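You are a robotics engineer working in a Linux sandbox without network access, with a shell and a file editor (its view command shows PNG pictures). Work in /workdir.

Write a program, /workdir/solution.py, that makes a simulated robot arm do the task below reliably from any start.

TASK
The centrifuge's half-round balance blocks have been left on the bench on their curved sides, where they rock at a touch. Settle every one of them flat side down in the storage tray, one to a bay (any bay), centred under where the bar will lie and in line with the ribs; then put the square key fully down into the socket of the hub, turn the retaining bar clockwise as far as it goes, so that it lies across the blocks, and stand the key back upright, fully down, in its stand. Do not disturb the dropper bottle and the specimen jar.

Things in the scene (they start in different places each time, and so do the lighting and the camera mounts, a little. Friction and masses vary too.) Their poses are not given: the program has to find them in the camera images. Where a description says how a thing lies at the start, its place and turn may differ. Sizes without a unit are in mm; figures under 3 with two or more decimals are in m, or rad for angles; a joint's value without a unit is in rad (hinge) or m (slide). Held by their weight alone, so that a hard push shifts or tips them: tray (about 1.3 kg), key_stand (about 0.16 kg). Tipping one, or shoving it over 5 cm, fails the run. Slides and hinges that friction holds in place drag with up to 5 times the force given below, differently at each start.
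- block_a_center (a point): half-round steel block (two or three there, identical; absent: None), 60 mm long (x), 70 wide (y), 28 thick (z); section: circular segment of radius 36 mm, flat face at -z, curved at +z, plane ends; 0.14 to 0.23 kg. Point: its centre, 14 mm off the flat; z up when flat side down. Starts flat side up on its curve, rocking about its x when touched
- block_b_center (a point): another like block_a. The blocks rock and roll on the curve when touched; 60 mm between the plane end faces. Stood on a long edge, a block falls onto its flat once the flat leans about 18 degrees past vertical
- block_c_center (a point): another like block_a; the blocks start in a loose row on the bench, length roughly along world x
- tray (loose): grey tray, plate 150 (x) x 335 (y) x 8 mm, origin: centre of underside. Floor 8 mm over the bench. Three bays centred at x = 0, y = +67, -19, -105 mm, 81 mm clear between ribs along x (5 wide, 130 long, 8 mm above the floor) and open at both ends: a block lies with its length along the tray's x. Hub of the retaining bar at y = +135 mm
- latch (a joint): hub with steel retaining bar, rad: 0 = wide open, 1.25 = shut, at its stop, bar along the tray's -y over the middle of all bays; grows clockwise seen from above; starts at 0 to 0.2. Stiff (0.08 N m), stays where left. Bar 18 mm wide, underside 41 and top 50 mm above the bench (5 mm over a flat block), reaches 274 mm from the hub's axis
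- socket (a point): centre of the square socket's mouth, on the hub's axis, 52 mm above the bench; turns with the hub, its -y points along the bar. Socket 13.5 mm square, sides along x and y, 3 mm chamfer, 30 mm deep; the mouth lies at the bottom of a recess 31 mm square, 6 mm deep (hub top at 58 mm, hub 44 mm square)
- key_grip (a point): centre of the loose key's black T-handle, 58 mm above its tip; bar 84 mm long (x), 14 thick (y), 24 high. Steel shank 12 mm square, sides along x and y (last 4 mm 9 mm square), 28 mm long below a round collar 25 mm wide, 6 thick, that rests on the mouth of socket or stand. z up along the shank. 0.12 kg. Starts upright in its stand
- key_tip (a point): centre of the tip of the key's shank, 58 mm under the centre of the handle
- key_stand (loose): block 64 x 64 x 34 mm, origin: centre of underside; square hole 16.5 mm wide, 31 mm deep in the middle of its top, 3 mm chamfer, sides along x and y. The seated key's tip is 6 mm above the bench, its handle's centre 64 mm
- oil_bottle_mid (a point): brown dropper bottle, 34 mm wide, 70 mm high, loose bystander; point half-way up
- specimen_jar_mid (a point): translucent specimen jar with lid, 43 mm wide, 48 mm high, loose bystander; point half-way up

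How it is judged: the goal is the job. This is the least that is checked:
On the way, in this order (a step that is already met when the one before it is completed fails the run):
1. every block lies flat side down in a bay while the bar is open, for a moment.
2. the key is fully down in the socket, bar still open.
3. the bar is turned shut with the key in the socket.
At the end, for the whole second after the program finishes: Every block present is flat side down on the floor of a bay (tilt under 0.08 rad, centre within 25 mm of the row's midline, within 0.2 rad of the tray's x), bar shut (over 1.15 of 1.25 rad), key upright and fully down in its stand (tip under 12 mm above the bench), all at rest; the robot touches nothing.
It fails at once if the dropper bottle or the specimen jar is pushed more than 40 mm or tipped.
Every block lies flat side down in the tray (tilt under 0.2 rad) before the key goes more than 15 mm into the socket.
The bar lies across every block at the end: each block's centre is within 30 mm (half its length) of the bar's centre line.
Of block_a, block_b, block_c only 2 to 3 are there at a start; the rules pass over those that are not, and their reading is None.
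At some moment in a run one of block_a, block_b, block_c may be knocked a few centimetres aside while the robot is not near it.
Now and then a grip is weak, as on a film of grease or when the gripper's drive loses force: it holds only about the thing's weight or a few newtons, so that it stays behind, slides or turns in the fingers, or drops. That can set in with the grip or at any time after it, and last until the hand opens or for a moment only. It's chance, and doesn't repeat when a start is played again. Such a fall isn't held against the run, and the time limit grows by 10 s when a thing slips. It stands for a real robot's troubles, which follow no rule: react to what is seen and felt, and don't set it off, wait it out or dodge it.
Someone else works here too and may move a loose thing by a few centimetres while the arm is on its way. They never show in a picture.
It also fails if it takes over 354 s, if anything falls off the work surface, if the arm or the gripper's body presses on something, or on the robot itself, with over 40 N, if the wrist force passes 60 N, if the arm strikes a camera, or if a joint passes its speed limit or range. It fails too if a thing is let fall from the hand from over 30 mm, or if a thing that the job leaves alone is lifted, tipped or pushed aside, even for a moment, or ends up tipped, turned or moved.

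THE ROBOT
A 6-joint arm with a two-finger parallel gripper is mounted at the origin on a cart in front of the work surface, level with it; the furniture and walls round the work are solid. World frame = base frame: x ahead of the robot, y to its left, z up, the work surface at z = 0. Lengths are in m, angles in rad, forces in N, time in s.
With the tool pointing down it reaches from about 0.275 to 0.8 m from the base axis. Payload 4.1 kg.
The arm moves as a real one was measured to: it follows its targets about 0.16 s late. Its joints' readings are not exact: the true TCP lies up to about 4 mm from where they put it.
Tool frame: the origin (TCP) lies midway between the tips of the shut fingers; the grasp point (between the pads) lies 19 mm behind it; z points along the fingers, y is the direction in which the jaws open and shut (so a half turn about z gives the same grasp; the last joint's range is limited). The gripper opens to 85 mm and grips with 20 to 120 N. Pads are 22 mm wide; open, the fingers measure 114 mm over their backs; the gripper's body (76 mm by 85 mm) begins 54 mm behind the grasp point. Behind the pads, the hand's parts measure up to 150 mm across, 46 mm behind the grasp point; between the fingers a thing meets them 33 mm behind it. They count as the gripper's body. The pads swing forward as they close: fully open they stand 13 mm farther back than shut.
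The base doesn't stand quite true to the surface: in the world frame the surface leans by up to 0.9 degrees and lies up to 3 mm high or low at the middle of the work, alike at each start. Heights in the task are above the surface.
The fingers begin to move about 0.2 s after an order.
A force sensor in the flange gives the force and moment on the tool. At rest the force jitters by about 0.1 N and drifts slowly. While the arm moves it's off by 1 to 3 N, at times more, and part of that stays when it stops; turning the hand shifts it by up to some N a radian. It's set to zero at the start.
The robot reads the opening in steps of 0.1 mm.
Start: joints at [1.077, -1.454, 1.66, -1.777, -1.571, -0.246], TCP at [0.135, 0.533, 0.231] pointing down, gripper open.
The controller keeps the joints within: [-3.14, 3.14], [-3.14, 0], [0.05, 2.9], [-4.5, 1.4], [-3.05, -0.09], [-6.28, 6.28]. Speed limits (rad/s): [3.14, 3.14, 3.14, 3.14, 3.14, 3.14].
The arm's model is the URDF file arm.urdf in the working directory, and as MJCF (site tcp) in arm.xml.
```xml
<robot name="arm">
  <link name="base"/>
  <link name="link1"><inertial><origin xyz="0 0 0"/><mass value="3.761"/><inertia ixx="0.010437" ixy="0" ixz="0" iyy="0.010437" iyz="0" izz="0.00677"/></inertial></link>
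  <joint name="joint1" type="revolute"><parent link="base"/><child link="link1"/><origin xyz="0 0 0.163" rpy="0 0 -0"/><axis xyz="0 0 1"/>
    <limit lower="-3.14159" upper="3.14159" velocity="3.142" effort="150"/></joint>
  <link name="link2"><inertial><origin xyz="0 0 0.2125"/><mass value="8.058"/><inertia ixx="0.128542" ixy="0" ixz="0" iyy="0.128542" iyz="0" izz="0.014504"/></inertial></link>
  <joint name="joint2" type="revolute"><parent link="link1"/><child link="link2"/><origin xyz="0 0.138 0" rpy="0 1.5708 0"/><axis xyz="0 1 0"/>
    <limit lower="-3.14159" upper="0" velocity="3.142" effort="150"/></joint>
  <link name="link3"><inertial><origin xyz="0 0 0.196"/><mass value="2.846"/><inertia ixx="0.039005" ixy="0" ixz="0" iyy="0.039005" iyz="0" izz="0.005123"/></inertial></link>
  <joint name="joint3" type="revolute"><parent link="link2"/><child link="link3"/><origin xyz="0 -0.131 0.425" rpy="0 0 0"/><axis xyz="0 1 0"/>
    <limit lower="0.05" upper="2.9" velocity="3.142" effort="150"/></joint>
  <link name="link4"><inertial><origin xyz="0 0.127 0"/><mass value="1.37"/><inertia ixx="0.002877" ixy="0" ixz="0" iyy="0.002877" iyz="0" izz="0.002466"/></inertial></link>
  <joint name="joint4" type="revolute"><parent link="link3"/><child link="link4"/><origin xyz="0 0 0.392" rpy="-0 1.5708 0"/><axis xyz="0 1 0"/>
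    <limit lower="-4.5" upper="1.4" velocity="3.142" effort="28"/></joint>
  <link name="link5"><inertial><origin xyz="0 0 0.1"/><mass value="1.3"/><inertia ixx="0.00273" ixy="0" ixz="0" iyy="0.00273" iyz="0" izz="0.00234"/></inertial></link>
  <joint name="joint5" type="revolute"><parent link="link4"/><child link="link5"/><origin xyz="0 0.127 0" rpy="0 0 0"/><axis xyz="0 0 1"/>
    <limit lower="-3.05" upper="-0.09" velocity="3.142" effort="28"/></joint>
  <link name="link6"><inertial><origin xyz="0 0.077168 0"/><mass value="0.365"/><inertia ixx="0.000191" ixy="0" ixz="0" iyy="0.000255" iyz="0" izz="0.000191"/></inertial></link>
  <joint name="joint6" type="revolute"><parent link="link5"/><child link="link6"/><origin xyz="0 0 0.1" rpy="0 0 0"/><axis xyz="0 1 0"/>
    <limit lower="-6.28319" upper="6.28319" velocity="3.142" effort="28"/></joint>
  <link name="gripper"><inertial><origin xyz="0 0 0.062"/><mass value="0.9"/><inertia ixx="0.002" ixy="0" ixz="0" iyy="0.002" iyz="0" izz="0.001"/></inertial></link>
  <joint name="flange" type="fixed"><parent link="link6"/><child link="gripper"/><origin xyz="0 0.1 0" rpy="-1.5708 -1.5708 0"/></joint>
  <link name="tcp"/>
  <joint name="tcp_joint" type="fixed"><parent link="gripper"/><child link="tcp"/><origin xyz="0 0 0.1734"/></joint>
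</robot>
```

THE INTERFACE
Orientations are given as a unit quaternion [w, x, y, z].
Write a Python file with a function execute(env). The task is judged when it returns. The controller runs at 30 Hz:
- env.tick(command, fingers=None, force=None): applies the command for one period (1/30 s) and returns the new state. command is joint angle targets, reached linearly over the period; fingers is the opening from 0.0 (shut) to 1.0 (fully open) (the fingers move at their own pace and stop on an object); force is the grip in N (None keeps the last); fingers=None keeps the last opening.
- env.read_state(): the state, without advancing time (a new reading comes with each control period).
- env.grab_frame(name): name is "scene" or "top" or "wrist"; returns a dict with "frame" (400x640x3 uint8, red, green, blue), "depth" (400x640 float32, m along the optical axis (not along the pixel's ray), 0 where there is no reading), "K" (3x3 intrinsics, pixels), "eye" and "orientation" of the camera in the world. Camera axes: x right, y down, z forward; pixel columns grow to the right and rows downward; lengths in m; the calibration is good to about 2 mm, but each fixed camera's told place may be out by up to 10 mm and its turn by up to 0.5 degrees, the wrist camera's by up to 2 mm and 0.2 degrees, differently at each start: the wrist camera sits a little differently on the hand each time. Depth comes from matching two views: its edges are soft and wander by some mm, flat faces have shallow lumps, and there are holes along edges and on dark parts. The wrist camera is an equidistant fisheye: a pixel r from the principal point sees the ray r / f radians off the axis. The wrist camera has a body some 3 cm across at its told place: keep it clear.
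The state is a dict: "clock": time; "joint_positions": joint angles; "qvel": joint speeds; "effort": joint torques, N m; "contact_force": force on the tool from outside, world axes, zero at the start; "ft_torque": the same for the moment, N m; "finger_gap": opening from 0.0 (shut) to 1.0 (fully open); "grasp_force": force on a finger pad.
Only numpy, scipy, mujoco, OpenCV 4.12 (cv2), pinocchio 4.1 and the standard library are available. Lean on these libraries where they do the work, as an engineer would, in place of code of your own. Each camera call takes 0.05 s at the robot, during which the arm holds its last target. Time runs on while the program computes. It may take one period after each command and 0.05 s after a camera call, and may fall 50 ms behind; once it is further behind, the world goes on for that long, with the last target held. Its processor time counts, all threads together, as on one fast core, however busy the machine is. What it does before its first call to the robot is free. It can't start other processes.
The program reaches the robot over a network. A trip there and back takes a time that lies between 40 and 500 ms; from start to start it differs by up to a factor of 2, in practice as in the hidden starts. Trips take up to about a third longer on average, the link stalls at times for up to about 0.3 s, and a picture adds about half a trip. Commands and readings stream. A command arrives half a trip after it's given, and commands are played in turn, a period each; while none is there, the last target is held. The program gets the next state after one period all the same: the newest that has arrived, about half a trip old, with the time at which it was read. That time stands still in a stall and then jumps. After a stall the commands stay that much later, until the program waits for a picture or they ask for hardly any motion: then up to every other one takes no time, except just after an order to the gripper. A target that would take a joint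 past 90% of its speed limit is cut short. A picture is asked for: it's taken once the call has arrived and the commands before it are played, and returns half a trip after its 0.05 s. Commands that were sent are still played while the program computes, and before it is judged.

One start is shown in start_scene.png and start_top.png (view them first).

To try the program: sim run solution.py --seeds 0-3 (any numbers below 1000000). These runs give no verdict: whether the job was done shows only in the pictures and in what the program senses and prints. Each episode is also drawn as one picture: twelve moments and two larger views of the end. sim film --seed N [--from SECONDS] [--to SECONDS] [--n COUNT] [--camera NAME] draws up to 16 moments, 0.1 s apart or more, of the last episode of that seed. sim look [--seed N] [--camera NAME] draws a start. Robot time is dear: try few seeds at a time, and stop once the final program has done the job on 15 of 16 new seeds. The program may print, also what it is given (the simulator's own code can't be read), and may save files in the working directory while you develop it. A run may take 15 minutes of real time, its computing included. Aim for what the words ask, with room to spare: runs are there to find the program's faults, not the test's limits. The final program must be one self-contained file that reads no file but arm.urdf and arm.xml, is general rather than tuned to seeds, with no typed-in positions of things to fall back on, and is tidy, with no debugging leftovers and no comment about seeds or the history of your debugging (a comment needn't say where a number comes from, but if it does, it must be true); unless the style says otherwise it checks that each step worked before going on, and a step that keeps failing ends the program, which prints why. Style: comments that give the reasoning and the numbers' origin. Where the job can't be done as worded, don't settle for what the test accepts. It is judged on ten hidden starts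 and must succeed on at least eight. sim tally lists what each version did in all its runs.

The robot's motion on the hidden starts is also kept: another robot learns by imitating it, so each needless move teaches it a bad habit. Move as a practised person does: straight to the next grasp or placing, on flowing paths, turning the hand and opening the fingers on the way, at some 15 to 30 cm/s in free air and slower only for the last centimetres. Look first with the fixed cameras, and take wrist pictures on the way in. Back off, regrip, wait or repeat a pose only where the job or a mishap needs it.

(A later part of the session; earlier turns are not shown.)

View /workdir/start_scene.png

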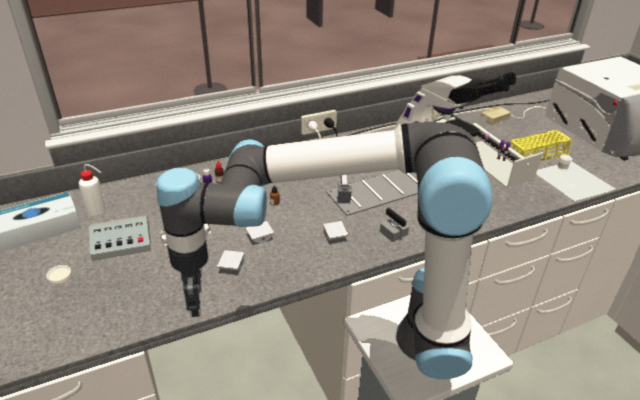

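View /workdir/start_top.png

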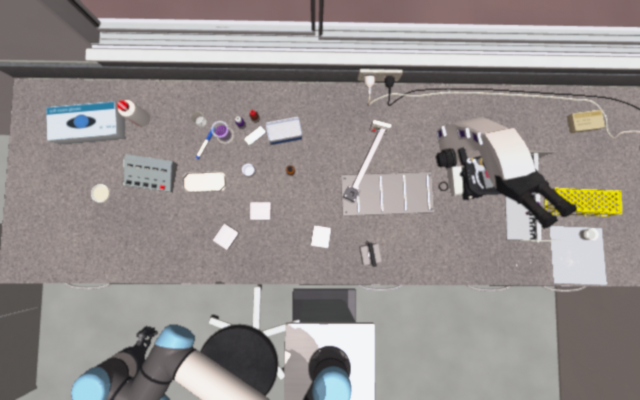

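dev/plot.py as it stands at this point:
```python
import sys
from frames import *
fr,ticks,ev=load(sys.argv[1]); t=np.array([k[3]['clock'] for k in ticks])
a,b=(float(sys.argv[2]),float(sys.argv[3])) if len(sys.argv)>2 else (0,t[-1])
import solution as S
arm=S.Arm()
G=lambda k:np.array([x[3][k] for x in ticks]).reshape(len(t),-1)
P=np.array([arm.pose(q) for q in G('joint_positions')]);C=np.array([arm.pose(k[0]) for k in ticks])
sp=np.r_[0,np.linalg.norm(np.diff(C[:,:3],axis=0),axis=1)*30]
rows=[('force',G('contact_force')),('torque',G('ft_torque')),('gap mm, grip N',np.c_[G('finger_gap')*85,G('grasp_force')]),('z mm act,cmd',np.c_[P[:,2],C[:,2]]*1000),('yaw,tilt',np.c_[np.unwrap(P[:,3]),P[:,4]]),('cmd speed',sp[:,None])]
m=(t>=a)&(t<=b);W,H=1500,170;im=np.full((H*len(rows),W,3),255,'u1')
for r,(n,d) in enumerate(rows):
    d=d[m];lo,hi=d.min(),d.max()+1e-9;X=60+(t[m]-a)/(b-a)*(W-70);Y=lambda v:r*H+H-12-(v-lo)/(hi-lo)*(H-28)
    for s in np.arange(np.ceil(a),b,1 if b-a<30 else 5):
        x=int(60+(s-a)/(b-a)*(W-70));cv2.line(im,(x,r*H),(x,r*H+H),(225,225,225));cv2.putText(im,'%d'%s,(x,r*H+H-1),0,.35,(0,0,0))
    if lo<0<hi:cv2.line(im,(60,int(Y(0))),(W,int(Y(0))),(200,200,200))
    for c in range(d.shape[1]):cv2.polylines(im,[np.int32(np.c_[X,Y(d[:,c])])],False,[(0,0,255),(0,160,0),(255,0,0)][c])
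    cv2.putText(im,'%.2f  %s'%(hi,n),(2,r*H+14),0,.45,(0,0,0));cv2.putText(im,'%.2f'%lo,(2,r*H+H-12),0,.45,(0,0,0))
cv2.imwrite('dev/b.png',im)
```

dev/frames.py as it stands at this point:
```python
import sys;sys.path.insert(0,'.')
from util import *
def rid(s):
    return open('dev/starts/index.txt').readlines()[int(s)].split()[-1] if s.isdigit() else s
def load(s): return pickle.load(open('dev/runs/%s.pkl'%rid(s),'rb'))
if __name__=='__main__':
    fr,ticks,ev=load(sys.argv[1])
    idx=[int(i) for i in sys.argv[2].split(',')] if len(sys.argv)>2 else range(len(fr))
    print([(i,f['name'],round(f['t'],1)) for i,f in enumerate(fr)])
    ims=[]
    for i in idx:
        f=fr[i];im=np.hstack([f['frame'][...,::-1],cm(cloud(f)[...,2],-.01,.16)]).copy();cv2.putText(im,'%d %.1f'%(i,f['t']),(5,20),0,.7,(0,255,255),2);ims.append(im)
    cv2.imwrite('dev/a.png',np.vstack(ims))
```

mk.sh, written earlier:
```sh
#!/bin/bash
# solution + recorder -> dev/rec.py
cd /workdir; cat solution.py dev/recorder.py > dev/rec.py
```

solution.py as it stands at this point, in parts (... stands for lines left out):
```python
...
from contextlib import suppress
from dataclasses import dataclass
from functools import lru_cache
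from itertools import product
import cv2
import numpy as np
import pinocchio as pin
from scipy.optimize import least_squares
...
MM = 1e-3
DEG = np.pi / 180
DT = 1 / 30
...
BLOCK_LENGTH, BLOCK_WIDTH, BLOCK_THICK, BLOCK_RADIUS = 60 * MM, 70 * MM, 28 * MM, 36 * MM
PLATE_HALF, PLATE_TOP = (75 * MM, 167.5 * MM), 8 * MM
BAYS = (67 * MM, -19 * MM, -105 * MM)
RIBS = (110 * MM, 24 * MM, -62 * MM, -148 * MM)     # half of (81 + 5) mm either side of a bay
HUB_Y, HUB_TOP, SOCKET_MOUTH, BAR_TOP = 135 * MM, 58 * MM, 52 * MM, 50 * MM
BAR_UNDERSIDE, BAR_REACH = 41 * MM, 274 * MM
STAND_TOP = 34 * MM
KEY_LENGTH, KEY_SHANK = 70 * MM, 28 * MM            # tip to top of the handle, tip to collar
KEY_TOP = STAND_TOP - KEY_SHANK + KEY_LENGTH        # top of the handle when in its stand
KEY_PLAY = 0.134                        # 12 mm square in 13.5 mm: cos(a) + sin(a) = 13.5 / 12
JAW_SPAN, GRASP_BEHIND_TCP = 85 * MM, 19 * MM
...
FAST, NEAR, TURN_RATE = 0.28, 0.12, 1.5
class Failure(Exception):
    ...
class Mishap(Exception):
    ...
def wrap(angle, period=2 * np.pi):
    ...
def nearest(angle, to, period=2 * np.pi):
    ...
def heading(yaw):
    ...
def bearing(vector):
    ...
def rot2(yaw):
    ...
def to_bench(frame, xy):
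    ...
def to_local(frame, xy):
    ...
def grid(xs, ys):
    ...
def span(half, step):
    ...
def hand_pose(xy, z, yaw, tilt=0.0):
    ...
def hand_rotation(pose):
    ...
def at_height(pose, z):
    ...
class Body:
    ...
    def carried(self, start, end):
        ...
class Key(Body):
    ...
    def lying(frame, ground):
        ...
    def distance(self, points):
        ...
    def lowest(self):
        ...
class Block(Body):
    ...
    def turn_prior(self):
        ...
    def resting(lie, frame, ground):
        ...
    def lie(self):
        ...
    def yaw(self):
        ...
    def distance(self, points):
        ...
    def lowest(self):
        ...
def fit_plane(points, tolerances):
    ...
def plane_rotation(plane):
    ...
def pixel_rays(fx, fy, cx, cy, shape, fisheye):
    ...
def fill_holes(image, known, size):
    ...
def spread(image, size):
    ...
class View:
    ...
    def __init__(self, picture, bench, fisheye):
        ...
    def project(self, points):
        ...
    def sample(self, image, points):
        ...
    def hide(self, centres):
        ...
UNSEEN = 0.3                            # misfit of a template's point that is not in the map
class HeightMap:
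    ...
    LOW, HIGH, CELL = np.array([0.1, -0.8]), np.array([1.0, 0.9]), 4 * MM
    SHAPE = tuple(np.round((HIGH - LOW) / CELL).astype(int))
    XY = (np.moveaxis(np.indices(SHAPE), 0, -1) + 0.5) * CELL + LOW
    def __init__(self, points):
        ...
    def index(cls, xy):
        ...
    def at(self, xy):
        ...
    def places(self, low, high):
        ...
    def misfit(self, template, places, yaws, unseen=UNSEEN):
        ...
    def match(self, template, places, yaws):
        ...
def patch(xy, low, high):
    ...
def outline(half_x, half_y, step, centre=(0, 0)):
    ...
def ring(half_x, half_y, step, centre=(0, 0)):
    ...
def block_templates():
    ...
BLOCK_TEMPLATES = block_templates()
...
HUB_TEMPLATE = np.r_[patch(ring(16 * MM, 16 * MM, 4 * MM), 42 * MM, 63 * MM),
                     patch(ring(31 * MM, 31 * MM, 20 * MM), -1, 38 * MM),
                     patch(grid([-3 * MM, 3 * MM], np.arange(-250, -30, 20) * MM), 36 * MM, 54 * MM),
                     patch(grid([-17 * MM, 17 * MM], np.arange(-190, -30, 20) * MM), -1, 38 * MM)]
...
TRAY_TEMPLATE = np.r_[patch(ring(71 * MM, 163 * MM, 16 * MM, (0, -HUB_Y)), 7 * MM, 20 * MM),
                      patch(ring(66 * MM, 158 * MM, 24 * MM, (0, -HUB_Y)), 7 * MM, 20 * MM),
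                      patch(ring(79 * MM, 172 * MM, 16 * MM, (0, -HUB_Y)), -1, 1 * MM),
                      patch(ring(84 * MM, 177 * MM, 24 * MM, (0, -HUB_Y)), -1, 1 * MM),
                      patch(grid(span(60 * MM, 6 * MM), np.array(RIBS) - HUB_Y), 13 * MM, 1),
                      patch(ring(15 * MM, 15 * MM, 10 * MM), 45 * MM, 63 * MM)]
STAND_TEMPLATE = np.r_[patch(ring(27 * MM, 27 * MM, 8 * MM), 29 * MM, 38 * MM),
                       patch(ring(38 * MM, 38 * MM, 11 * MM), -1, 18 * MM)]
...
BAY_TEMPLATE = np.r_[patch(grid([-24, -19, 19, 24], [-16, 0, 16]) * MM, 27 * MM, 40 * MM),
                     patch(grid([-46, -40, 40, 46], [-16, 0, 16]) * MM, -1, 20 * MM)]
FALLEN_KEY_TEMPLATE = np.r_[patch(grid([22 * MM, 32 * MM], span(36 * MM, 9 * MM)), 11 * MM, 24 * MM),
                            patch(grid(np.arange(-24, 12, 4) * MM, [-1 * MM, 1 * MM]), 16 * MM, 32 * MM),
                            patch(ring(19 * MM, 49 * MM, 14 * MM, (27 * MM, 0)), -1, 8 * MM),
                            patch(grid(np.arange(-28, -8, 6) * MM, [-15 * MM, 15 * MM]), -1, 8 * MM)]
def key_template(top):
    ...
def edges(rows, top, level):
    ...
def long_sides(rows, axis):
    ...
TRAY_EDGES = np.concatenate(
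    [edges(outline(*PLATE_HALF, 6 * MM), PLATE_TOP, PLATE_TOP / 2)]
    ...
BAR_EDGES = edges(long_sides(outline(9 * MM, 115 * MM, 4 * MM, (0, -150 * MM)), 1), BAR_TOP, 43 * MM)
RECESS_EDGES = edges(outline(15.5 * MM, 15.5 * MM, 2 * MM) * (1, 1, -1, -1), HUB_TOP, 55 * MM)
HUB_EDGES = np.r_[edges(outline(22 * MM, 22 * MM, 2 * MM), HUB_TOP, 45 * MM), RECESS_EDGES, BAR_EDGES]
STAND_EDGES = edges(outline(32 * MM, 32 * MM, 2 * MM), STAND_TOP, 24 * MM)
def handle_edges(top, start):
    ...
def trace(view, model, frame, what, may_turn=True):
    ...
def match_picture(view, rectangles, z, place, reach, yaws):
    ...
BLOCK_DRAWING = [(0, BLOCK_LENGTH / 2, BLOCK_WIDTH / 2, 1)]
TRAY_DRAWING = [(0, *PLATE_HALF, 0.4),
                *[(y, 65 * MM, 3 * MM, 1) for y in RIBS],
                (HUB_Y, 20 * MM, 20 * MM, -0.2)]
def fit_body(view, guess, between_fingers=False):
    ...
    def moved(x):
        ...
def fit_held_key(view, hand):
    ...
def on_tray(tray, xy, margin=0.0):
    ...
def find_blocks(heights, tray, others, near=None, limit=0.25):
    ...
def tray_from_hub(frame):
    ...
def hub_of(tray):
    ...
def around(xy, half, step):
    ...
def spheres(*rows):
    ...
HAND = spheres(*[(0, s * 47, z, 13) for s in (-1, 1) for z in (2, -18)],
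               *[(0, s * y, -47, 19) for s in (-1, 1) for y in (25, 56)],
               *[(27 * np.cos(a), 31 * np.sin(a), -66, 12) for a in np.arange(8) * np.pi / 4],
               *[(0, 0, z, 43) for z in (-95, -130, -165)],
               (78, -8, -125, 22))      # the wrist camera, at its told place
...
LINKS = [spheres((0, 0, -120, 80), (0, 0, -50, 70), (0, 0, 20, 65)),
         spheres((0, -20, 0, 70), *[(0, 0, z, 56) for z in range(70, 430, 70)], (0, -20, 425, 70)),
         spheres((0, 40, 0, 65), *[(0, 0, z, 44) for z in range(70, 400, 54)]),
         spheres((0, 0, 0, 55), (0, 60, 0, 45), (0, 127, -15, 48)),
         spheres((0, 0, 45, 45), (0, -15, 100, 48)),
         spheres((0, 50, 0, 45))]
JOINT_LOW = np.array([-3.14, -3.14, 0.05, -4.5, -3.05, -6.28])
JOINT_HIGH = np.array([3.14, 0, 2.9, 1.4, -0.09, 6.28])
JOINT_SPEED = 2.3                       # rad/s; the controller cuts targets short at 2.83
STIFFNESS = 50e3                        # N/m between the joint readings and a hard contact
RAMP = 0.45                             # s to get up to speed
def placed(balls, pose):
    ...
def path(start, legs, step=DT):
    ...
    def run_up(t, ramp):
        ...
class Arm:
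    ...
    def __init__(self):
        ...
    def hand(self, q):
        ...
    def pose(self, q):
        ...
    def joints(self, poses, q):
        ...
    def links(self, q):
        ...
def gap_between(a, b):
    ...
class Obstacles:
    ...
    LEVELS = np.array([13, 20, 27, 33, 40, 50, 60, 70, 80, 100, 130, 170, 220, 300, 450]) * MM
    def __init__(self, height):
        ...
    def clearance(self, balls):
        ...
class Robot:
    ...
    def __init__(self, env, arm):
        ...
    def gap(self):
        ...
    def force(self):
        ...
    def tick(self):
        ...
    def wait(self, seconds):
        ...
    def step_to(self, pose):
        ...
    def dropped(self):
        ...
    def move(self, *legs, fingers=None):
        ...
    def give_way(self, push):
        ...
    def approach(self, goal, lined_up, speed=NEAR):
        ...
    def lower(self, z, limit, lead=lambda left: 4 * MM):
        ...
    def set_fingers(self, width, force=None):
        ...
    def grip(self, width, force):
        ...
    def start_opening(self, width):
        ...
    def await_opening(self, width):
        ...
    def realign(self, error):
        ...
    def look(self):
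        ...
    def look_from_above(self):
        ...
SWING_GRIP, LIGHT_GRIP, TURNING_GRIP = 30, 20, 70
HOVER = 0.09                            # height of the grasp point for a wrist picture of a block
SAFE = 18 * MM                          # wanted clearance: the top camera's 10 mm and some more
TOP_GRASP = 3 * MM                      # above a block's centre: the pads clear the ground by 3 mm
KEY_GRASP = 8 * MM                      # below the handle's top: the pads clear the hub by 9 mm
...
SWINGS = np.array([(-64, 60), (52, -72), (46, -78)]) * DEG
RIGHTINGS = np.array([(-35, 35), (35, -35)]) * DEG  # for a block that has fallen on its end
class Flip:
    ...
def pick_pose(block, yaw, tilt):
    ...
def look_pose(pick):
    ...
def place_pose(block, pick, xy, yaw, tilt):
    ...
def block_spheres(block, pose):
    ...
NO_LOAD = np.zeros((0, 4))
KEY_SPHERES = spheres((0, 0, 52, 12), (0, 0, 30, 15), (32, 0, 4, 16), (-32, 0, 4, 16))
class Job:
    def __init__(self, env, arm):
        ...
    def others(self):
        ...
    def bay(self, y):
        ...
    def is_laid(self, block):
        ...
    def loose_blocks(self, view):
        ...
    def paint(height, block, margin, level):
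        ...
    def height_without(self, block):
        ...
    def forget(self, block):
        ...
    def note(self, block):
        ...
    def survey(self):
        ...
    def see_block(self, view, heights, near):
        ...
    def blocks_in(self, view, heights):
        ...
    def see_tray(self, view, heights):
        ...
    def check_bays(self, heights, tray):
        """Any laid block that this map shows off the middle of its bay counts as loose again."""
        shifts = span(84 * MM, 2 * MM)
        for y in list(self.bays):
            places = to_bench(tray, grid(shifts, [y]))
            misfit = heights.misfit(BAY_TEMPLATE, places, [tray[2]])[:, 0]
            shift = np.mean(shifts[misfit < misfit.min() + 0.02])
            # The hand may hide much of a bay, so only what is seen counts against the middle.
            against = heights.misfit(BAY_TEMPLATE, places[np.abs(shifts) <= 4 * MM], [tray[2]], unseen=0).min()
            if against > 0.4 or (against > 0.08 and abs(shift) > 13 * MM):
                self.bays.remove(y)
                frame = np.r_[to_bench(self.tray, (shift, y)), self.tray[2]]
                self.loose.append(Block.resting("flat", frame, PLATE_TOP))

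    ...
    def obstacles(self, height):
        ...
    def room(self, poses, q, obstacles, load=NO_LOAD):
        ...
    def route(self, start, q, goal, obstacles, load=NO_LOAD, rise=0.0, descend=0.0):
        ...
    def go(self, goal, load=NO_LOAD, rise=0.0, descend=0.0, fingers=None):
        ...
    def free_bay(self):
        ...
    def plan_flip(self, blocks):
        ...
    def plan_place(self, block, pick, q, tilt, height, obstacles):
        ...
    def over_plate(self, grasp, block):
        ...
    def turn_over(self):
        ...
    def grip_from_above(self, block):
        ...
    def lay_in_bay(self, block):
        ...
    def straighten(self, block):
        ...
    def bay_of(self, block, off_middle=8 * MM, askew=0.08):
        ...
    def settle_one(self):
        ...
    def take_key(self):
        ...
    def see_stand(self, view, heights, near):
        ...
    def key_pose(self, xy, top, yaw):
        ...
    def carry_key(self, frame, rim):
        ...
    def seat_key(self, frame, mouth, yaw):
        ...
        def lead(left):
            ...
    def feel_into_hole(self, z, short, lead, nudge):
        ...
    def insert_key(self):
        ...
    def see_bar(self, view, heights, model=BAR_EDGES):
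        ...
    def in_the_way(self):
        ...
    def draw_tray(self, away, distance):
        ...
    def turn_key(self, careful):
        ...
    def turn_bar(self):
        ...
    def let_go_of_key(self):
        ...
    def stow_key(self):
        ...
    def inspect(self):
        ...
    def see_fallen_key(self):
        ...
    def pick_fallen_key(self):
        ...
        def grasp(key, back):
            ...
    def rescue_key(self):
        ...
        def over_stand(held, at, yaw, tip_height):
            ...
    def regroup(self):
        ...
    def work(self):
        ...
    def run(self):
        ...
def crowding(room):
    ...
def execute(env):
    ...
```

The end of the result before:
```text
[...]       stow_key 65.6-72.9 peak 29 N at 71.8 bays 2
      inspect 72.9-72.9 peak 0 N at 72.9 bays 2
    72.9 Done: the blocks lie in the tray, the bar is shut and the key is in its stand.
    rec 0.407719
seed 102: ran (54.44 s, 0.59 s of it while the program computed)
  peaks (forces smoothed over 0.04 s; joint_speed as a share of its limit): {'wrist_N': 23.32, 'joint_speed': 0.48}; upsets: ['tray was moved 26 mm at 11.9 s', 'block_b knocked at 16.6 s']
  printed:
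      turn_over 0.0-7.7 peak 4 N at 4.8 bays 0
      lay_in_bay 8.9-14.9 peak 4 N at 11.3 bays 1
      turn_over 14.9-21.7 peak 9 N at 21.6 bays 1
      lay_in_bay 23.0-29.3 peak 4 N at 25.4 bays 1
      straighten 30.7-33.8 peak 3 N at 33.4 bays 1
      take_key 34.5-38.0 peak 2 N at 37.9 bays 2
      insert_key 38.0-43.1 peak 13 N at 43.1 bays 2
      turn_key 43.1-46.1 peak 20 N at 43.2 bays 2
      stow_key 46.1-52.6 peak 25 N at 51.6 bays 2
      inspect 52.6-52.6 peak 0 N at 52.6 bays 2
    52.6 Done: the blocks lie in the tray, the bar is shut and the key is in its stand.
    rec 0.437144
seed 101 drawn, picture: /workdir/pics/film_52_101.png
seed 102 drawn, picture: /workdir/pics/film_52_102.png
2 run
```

```bash
cd /workdir && python3 - <<'EOF'
s=open('solution.py').read()
a='''            against = heights.misfit(BAY_TEMPLATE, places[np.abs(shifts) <= 4 * MM], [tray[2]], unseen=0).min()
'''
assert a in s
s=s.replace(a,'''            middle = places[np.abs(shifts) <= 4 * MM]
            against = heights.misfit(BAY_TEMPLATE, middle, [tray[2]], unseen=0).min()
''')
open('solution.py','w').write(s)
EOF
sim run solution.py --seeds 104-109
```

```text
seed 104: ran (69.96 s, 0.58 s of it while the program computed)
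  peaks (forces smoothed over 0.04 s; joint_speed as a share of its limit): {'wrist_N': 20.01, 'joint_speed': 0.68}; upsets: ['block_a knocked at 29.4 s']
  printed:
    Something stands in the bar's way: drawing the hub 18 mm away.
    Done: the blocks lie in the tray, the bar is shut and the key is in its stand.
seed 105: ran (79.51 s, 0.89 s of it while the program computed)
  peaks (forces smoothed over 0.04 s; joint_speed as a share of its limit): {'wrist_N': 30.25, 'joint_speed': 0.71}; upsets: ['tray was moved 29 mm at 13.9 s', 'block_b knocked at 33.7 s']
  printed:
    Done: the blocks lie in the tray, the bar is shut and the key is in its stand.
seed 106: ran (91.29 s, 0.77 s of it while the program computed)
  peaks (forces smoothed over 0.04 s; joint_speed as a share of its limit): {'wrist_N': 40.78, 'joint_speed': 0.55}; upsets: ['block_a knocked at 47.8 s']
  printed:
    Mishap: the hand ran into something.
    Done: the blocks lie in the tray, the bar is shut and the key is in its stand.
seed 107: ran (78.66 s, 0.53 s of it while the program computed)
  peaks (forces smoothed over 0.04 s; joint_speed as a share of its limit): {'wrist_N': 14.79, 'joint_speed': 0.5}; upsets: ['block_b knocked at 51.3 s']
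  printed:
    Mishap: a block is not where it was expected.
    Done: the blocks lie in the tray, the bar is shut and the key is in its stand.
seed 108: ran (75.06 s, 0.66 s of it while the program computed)
  peaks (forces smoothed over 0.04 s; joint_speed as a share of its limit): {'wrist_N': 19.31, 'joint_speed': 0.51}; upsets: ['tray was moved 27 mm at 18.4 s', 'block_b knocked at 54.0 s']
  printed:
    Mishap: the load slipped out of the fingers.
    Something stands in the bar's way: drawing the hub 6 mm away.
    Done: the blocks lie in the tray, the bar is shut and the key is in its stand.
seed 109: ran (73.94 s, 0.68 s of it while the program computed)
  peaks (forces smoothed over 0.04 s; joint_speed as a share of its limit): {'wrist_N': 16.67, 'joint_speed': 0.67}
  printed:
    Something stands in the bar's way: drawing the hub 11 mm away.
    Done: the blocks lie in the tray, the bar is shut and the key is in its stand.
seed 104 drawn, picture: /workdir/pics/film_58_104.png
seed 105 drawn, picture: /workdir/pics/film_58_105.png
seed 106 drawn, picture: /workdir/pics/film_58_106.png
seed 107 drawn, picture: /workdir/pics/film_58_107.png
seed 108 drawn, picture: /workdir/pics/film_58_108.png
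seed 109 drawn, picture: /workdir/pics/film_58_109.png
6 run
```

View /workdir/pics/film_58_106.png

View /workdir/pics/film_58_107.png

```bash
cd /workdir && bash dev/mk.sh; sim run dev/rec.py --seeds 106-107
```

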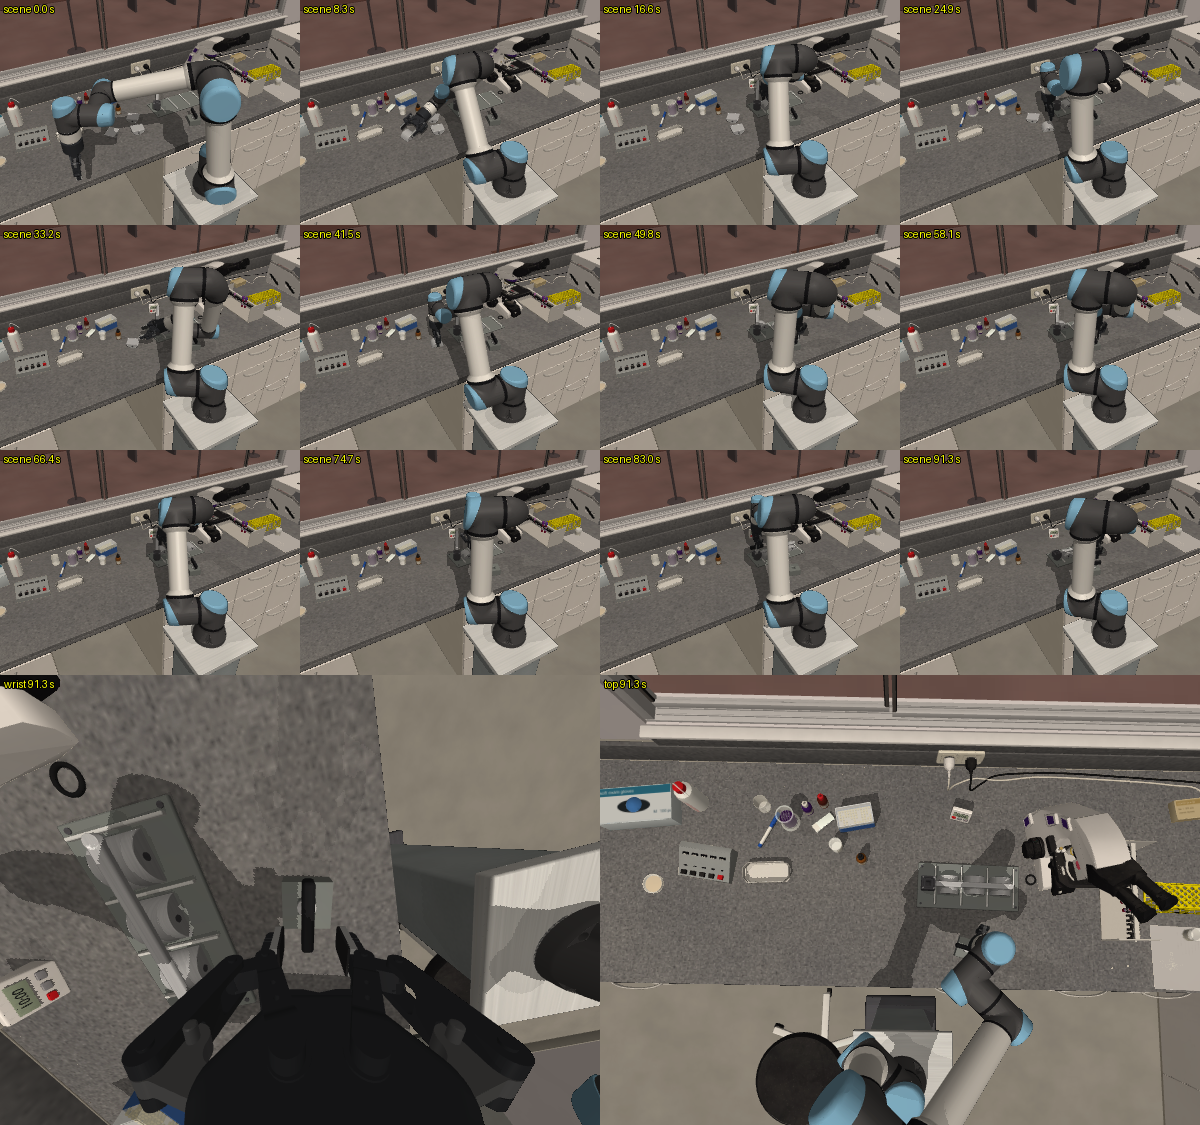

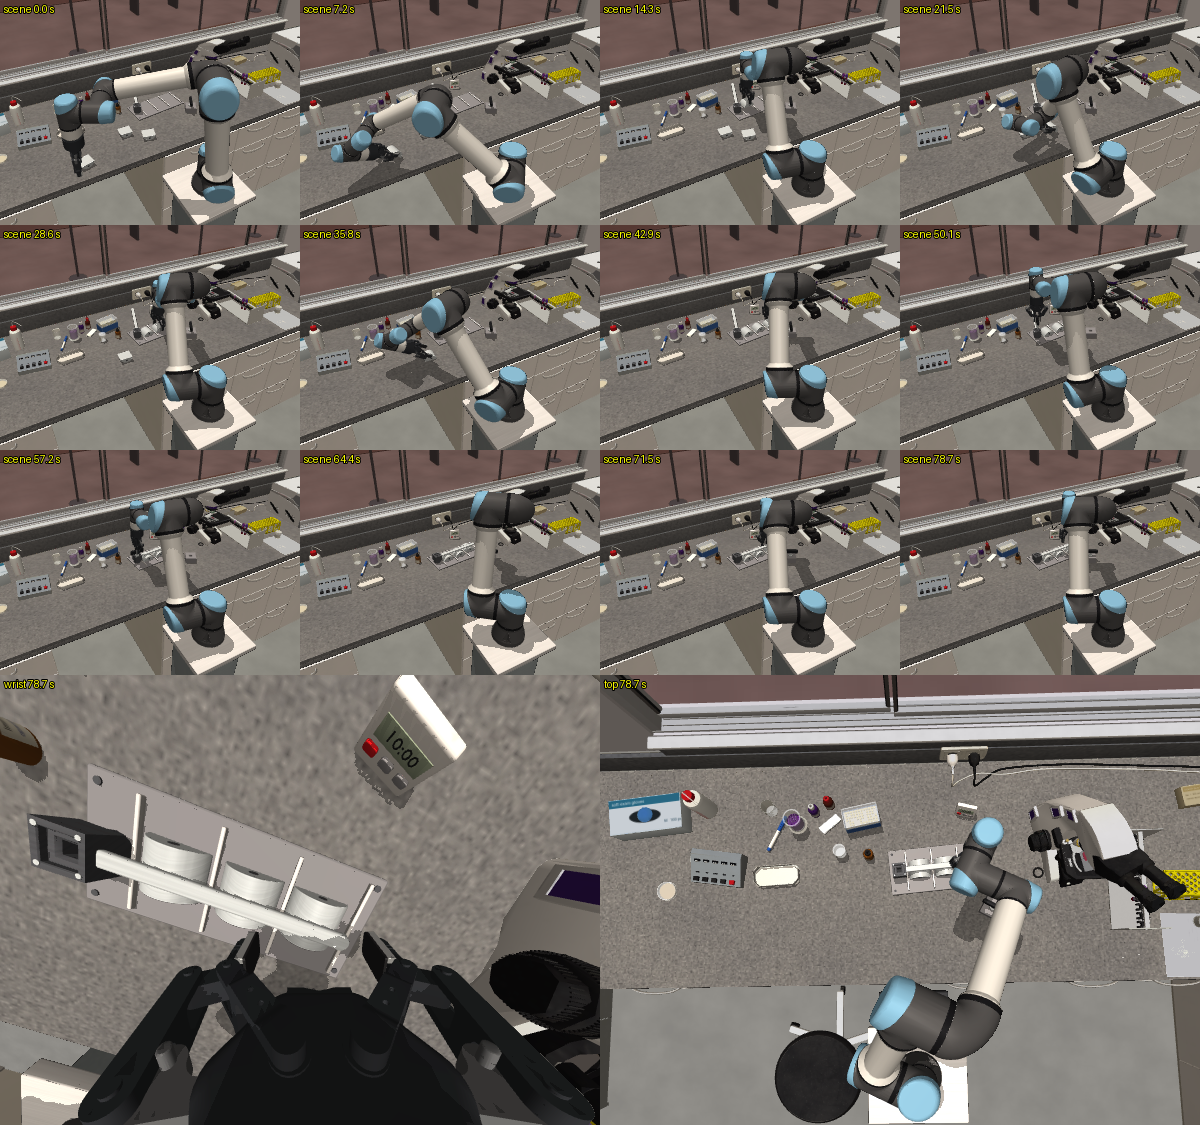

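```text
seed 106: stopped at 61.98 s: the force at the wrist passed 60 N (61.98 s, 0.61 s of it while the program computed)
  peaks (forces smoothed over 0.04 s; joint_speed as a share of its limit): {'wrist_N': 60.17, 'joint_speed': 0.55}; upsets: ['block_a knocked at 47.8 s']
  printed:
      turn_over 0.0-8.2 peak 29 N at 8.1 bays 0
      lay_in_bay 9.5-16.2 peak 6 N at 11.6 bays 1
      turn_over 16.2-23.4 peak 9 N at 20.4 bays 1
      lay_in_bay 24.6-30.8 peak 23 N at 26.6 bays 2
      turn_over 30.8-38.1 peak 6 N at 35.3 bays 2
      lay_in_bay 39.2-45.8 peak 4 N at 45.6 bays 3
      take_key 45.8-50.0 peak 6 N at 49.2 bays 3
      insert_key 50.0-51.6 peak 6 N at 50.6 bays 2
      stow_key 51.6-58.3 peak 16 N at 57.3 bays 2
      straighten 60.3-61.9 peak 52 N at 61.9 bays 2
    rec 0.395360
seed 107: ran (66.27 s, 0.59 s of it while the program computed)
  peaks (forces smoothed over 0.04 s; joint_speed as a share of its limit): {'wrist_N': 15.08, 'joint_speed': 0.5}; upsets: ['block_b knocked at 51.3 s']
  printed:
      turn_over 0.0-7.3 peak 6 N at 4.8 bays 0
      lay_in_bay 8.4-15.1 peak 5 N at 10.4 bays 1
      turn_over 15.1-21.9 peak 6 N at 19.4 bays 1
      lay_in_bay 23.1-28.6 peak 4 N at 25.4 bays 2
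      turn_over 28.6-35.7 peak 6 N at 33.2 bays 2
      lay_in_bay 36.8-43.2 peak 19 N at 38.9 bays 3
      take_key 43.2-47.6 peak 5 N at 46.4 bays 3
      insert_key 47.6-53.2 peak 12 N at 53.2 bays 3
      turn_key 53.2-57.2 peak 18 N at 53.4 bays 3
      stow_key 57.2-64.4 peak 18 N at 63.3 bays 3
      inspect 64.4-64.4 peak 0 N at 64.4 bays 3
    64.4 Done: the blocks lie in the tray, the bar is shut and the key is in its stand.
    rec 0.404977
seed 106 drawn, picture: /workdir/pics/film_60_106.png
seed 107 drawn, picture: /workdir/pics/film_60_107.png
2 run
```

```bash
cd /workdir && python3 dev/plot.py 0.395360 58 62; python3 - <<'EOF'
import pickle
for n in ('0.395360','0.404977'):
    f,t,e=pickle.load(open('/workdir/dev/runs/%s.pkl'%n,'rb'))
    print([(i,x['name'],round(x['t'],1)) for i,x in enumerate(f)])
EOF
python3 dev/frames.py 0.395360 17,20 >/dev/null; sim film --seed 106 --from 60.6 --to 62 --n 8 --camera wrist
```

View /workdir/dev/a.png

View /workdir/dev/b.png

```text
[(0, 'wrist', 0), (1, 'top', 0), (2, 'wrist', 2.8), (3, 'wrist', 9.5), (4, 'wrist', 14.2), (5, 'top', 15.8), (6, 'wrist', 16.2), (7, 'wrist', 18.3), (8, 'wrist', 24.6), (9, 'wrist', 28.9), (10, 'top', 30.3), (11, 'wrist', 30.8), (12, 'wrist', 33.0), (13, 'wrist', 39.2), (14, 'wrist', 43.9), (15, 'wrist', 45.8), (16, 'wrist', 48.0), (17, 'wrist', 51.6), (18, 'wrist', 53.3), (19, 'wrist', 58.3), (20, 'wrist', 60.3)]
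[(0, 'wrist', 0), (1, 'top', 0), (2, 'wrist', 2.2), (3, 'wrist', 8.4), (4, 'wrist', 13.3), (5, 'top', 14.7), (6, 'wrist', 15.1), (7, 'wrist', 17.1), (8, 'wrist', 23.1), (9, 'wrist', 26.8), (10, 'top', 28.2), (11, 'wrist', 28.6), (12, 'wrist', 30.8), (13, 'wrist', 36.8), (14, 'wrist', 41.5), (15, 'wrist', 43.2), (16, 'wrist', 45.7), (17, 'wrist', 49.6), (18, 'wrist', 57.2), (19, 'wrist', 59.5), (20, 'wrist', 64.4), (21, 'top', 64.4)]
picture: /workdir/pics/part_1_106.png
```

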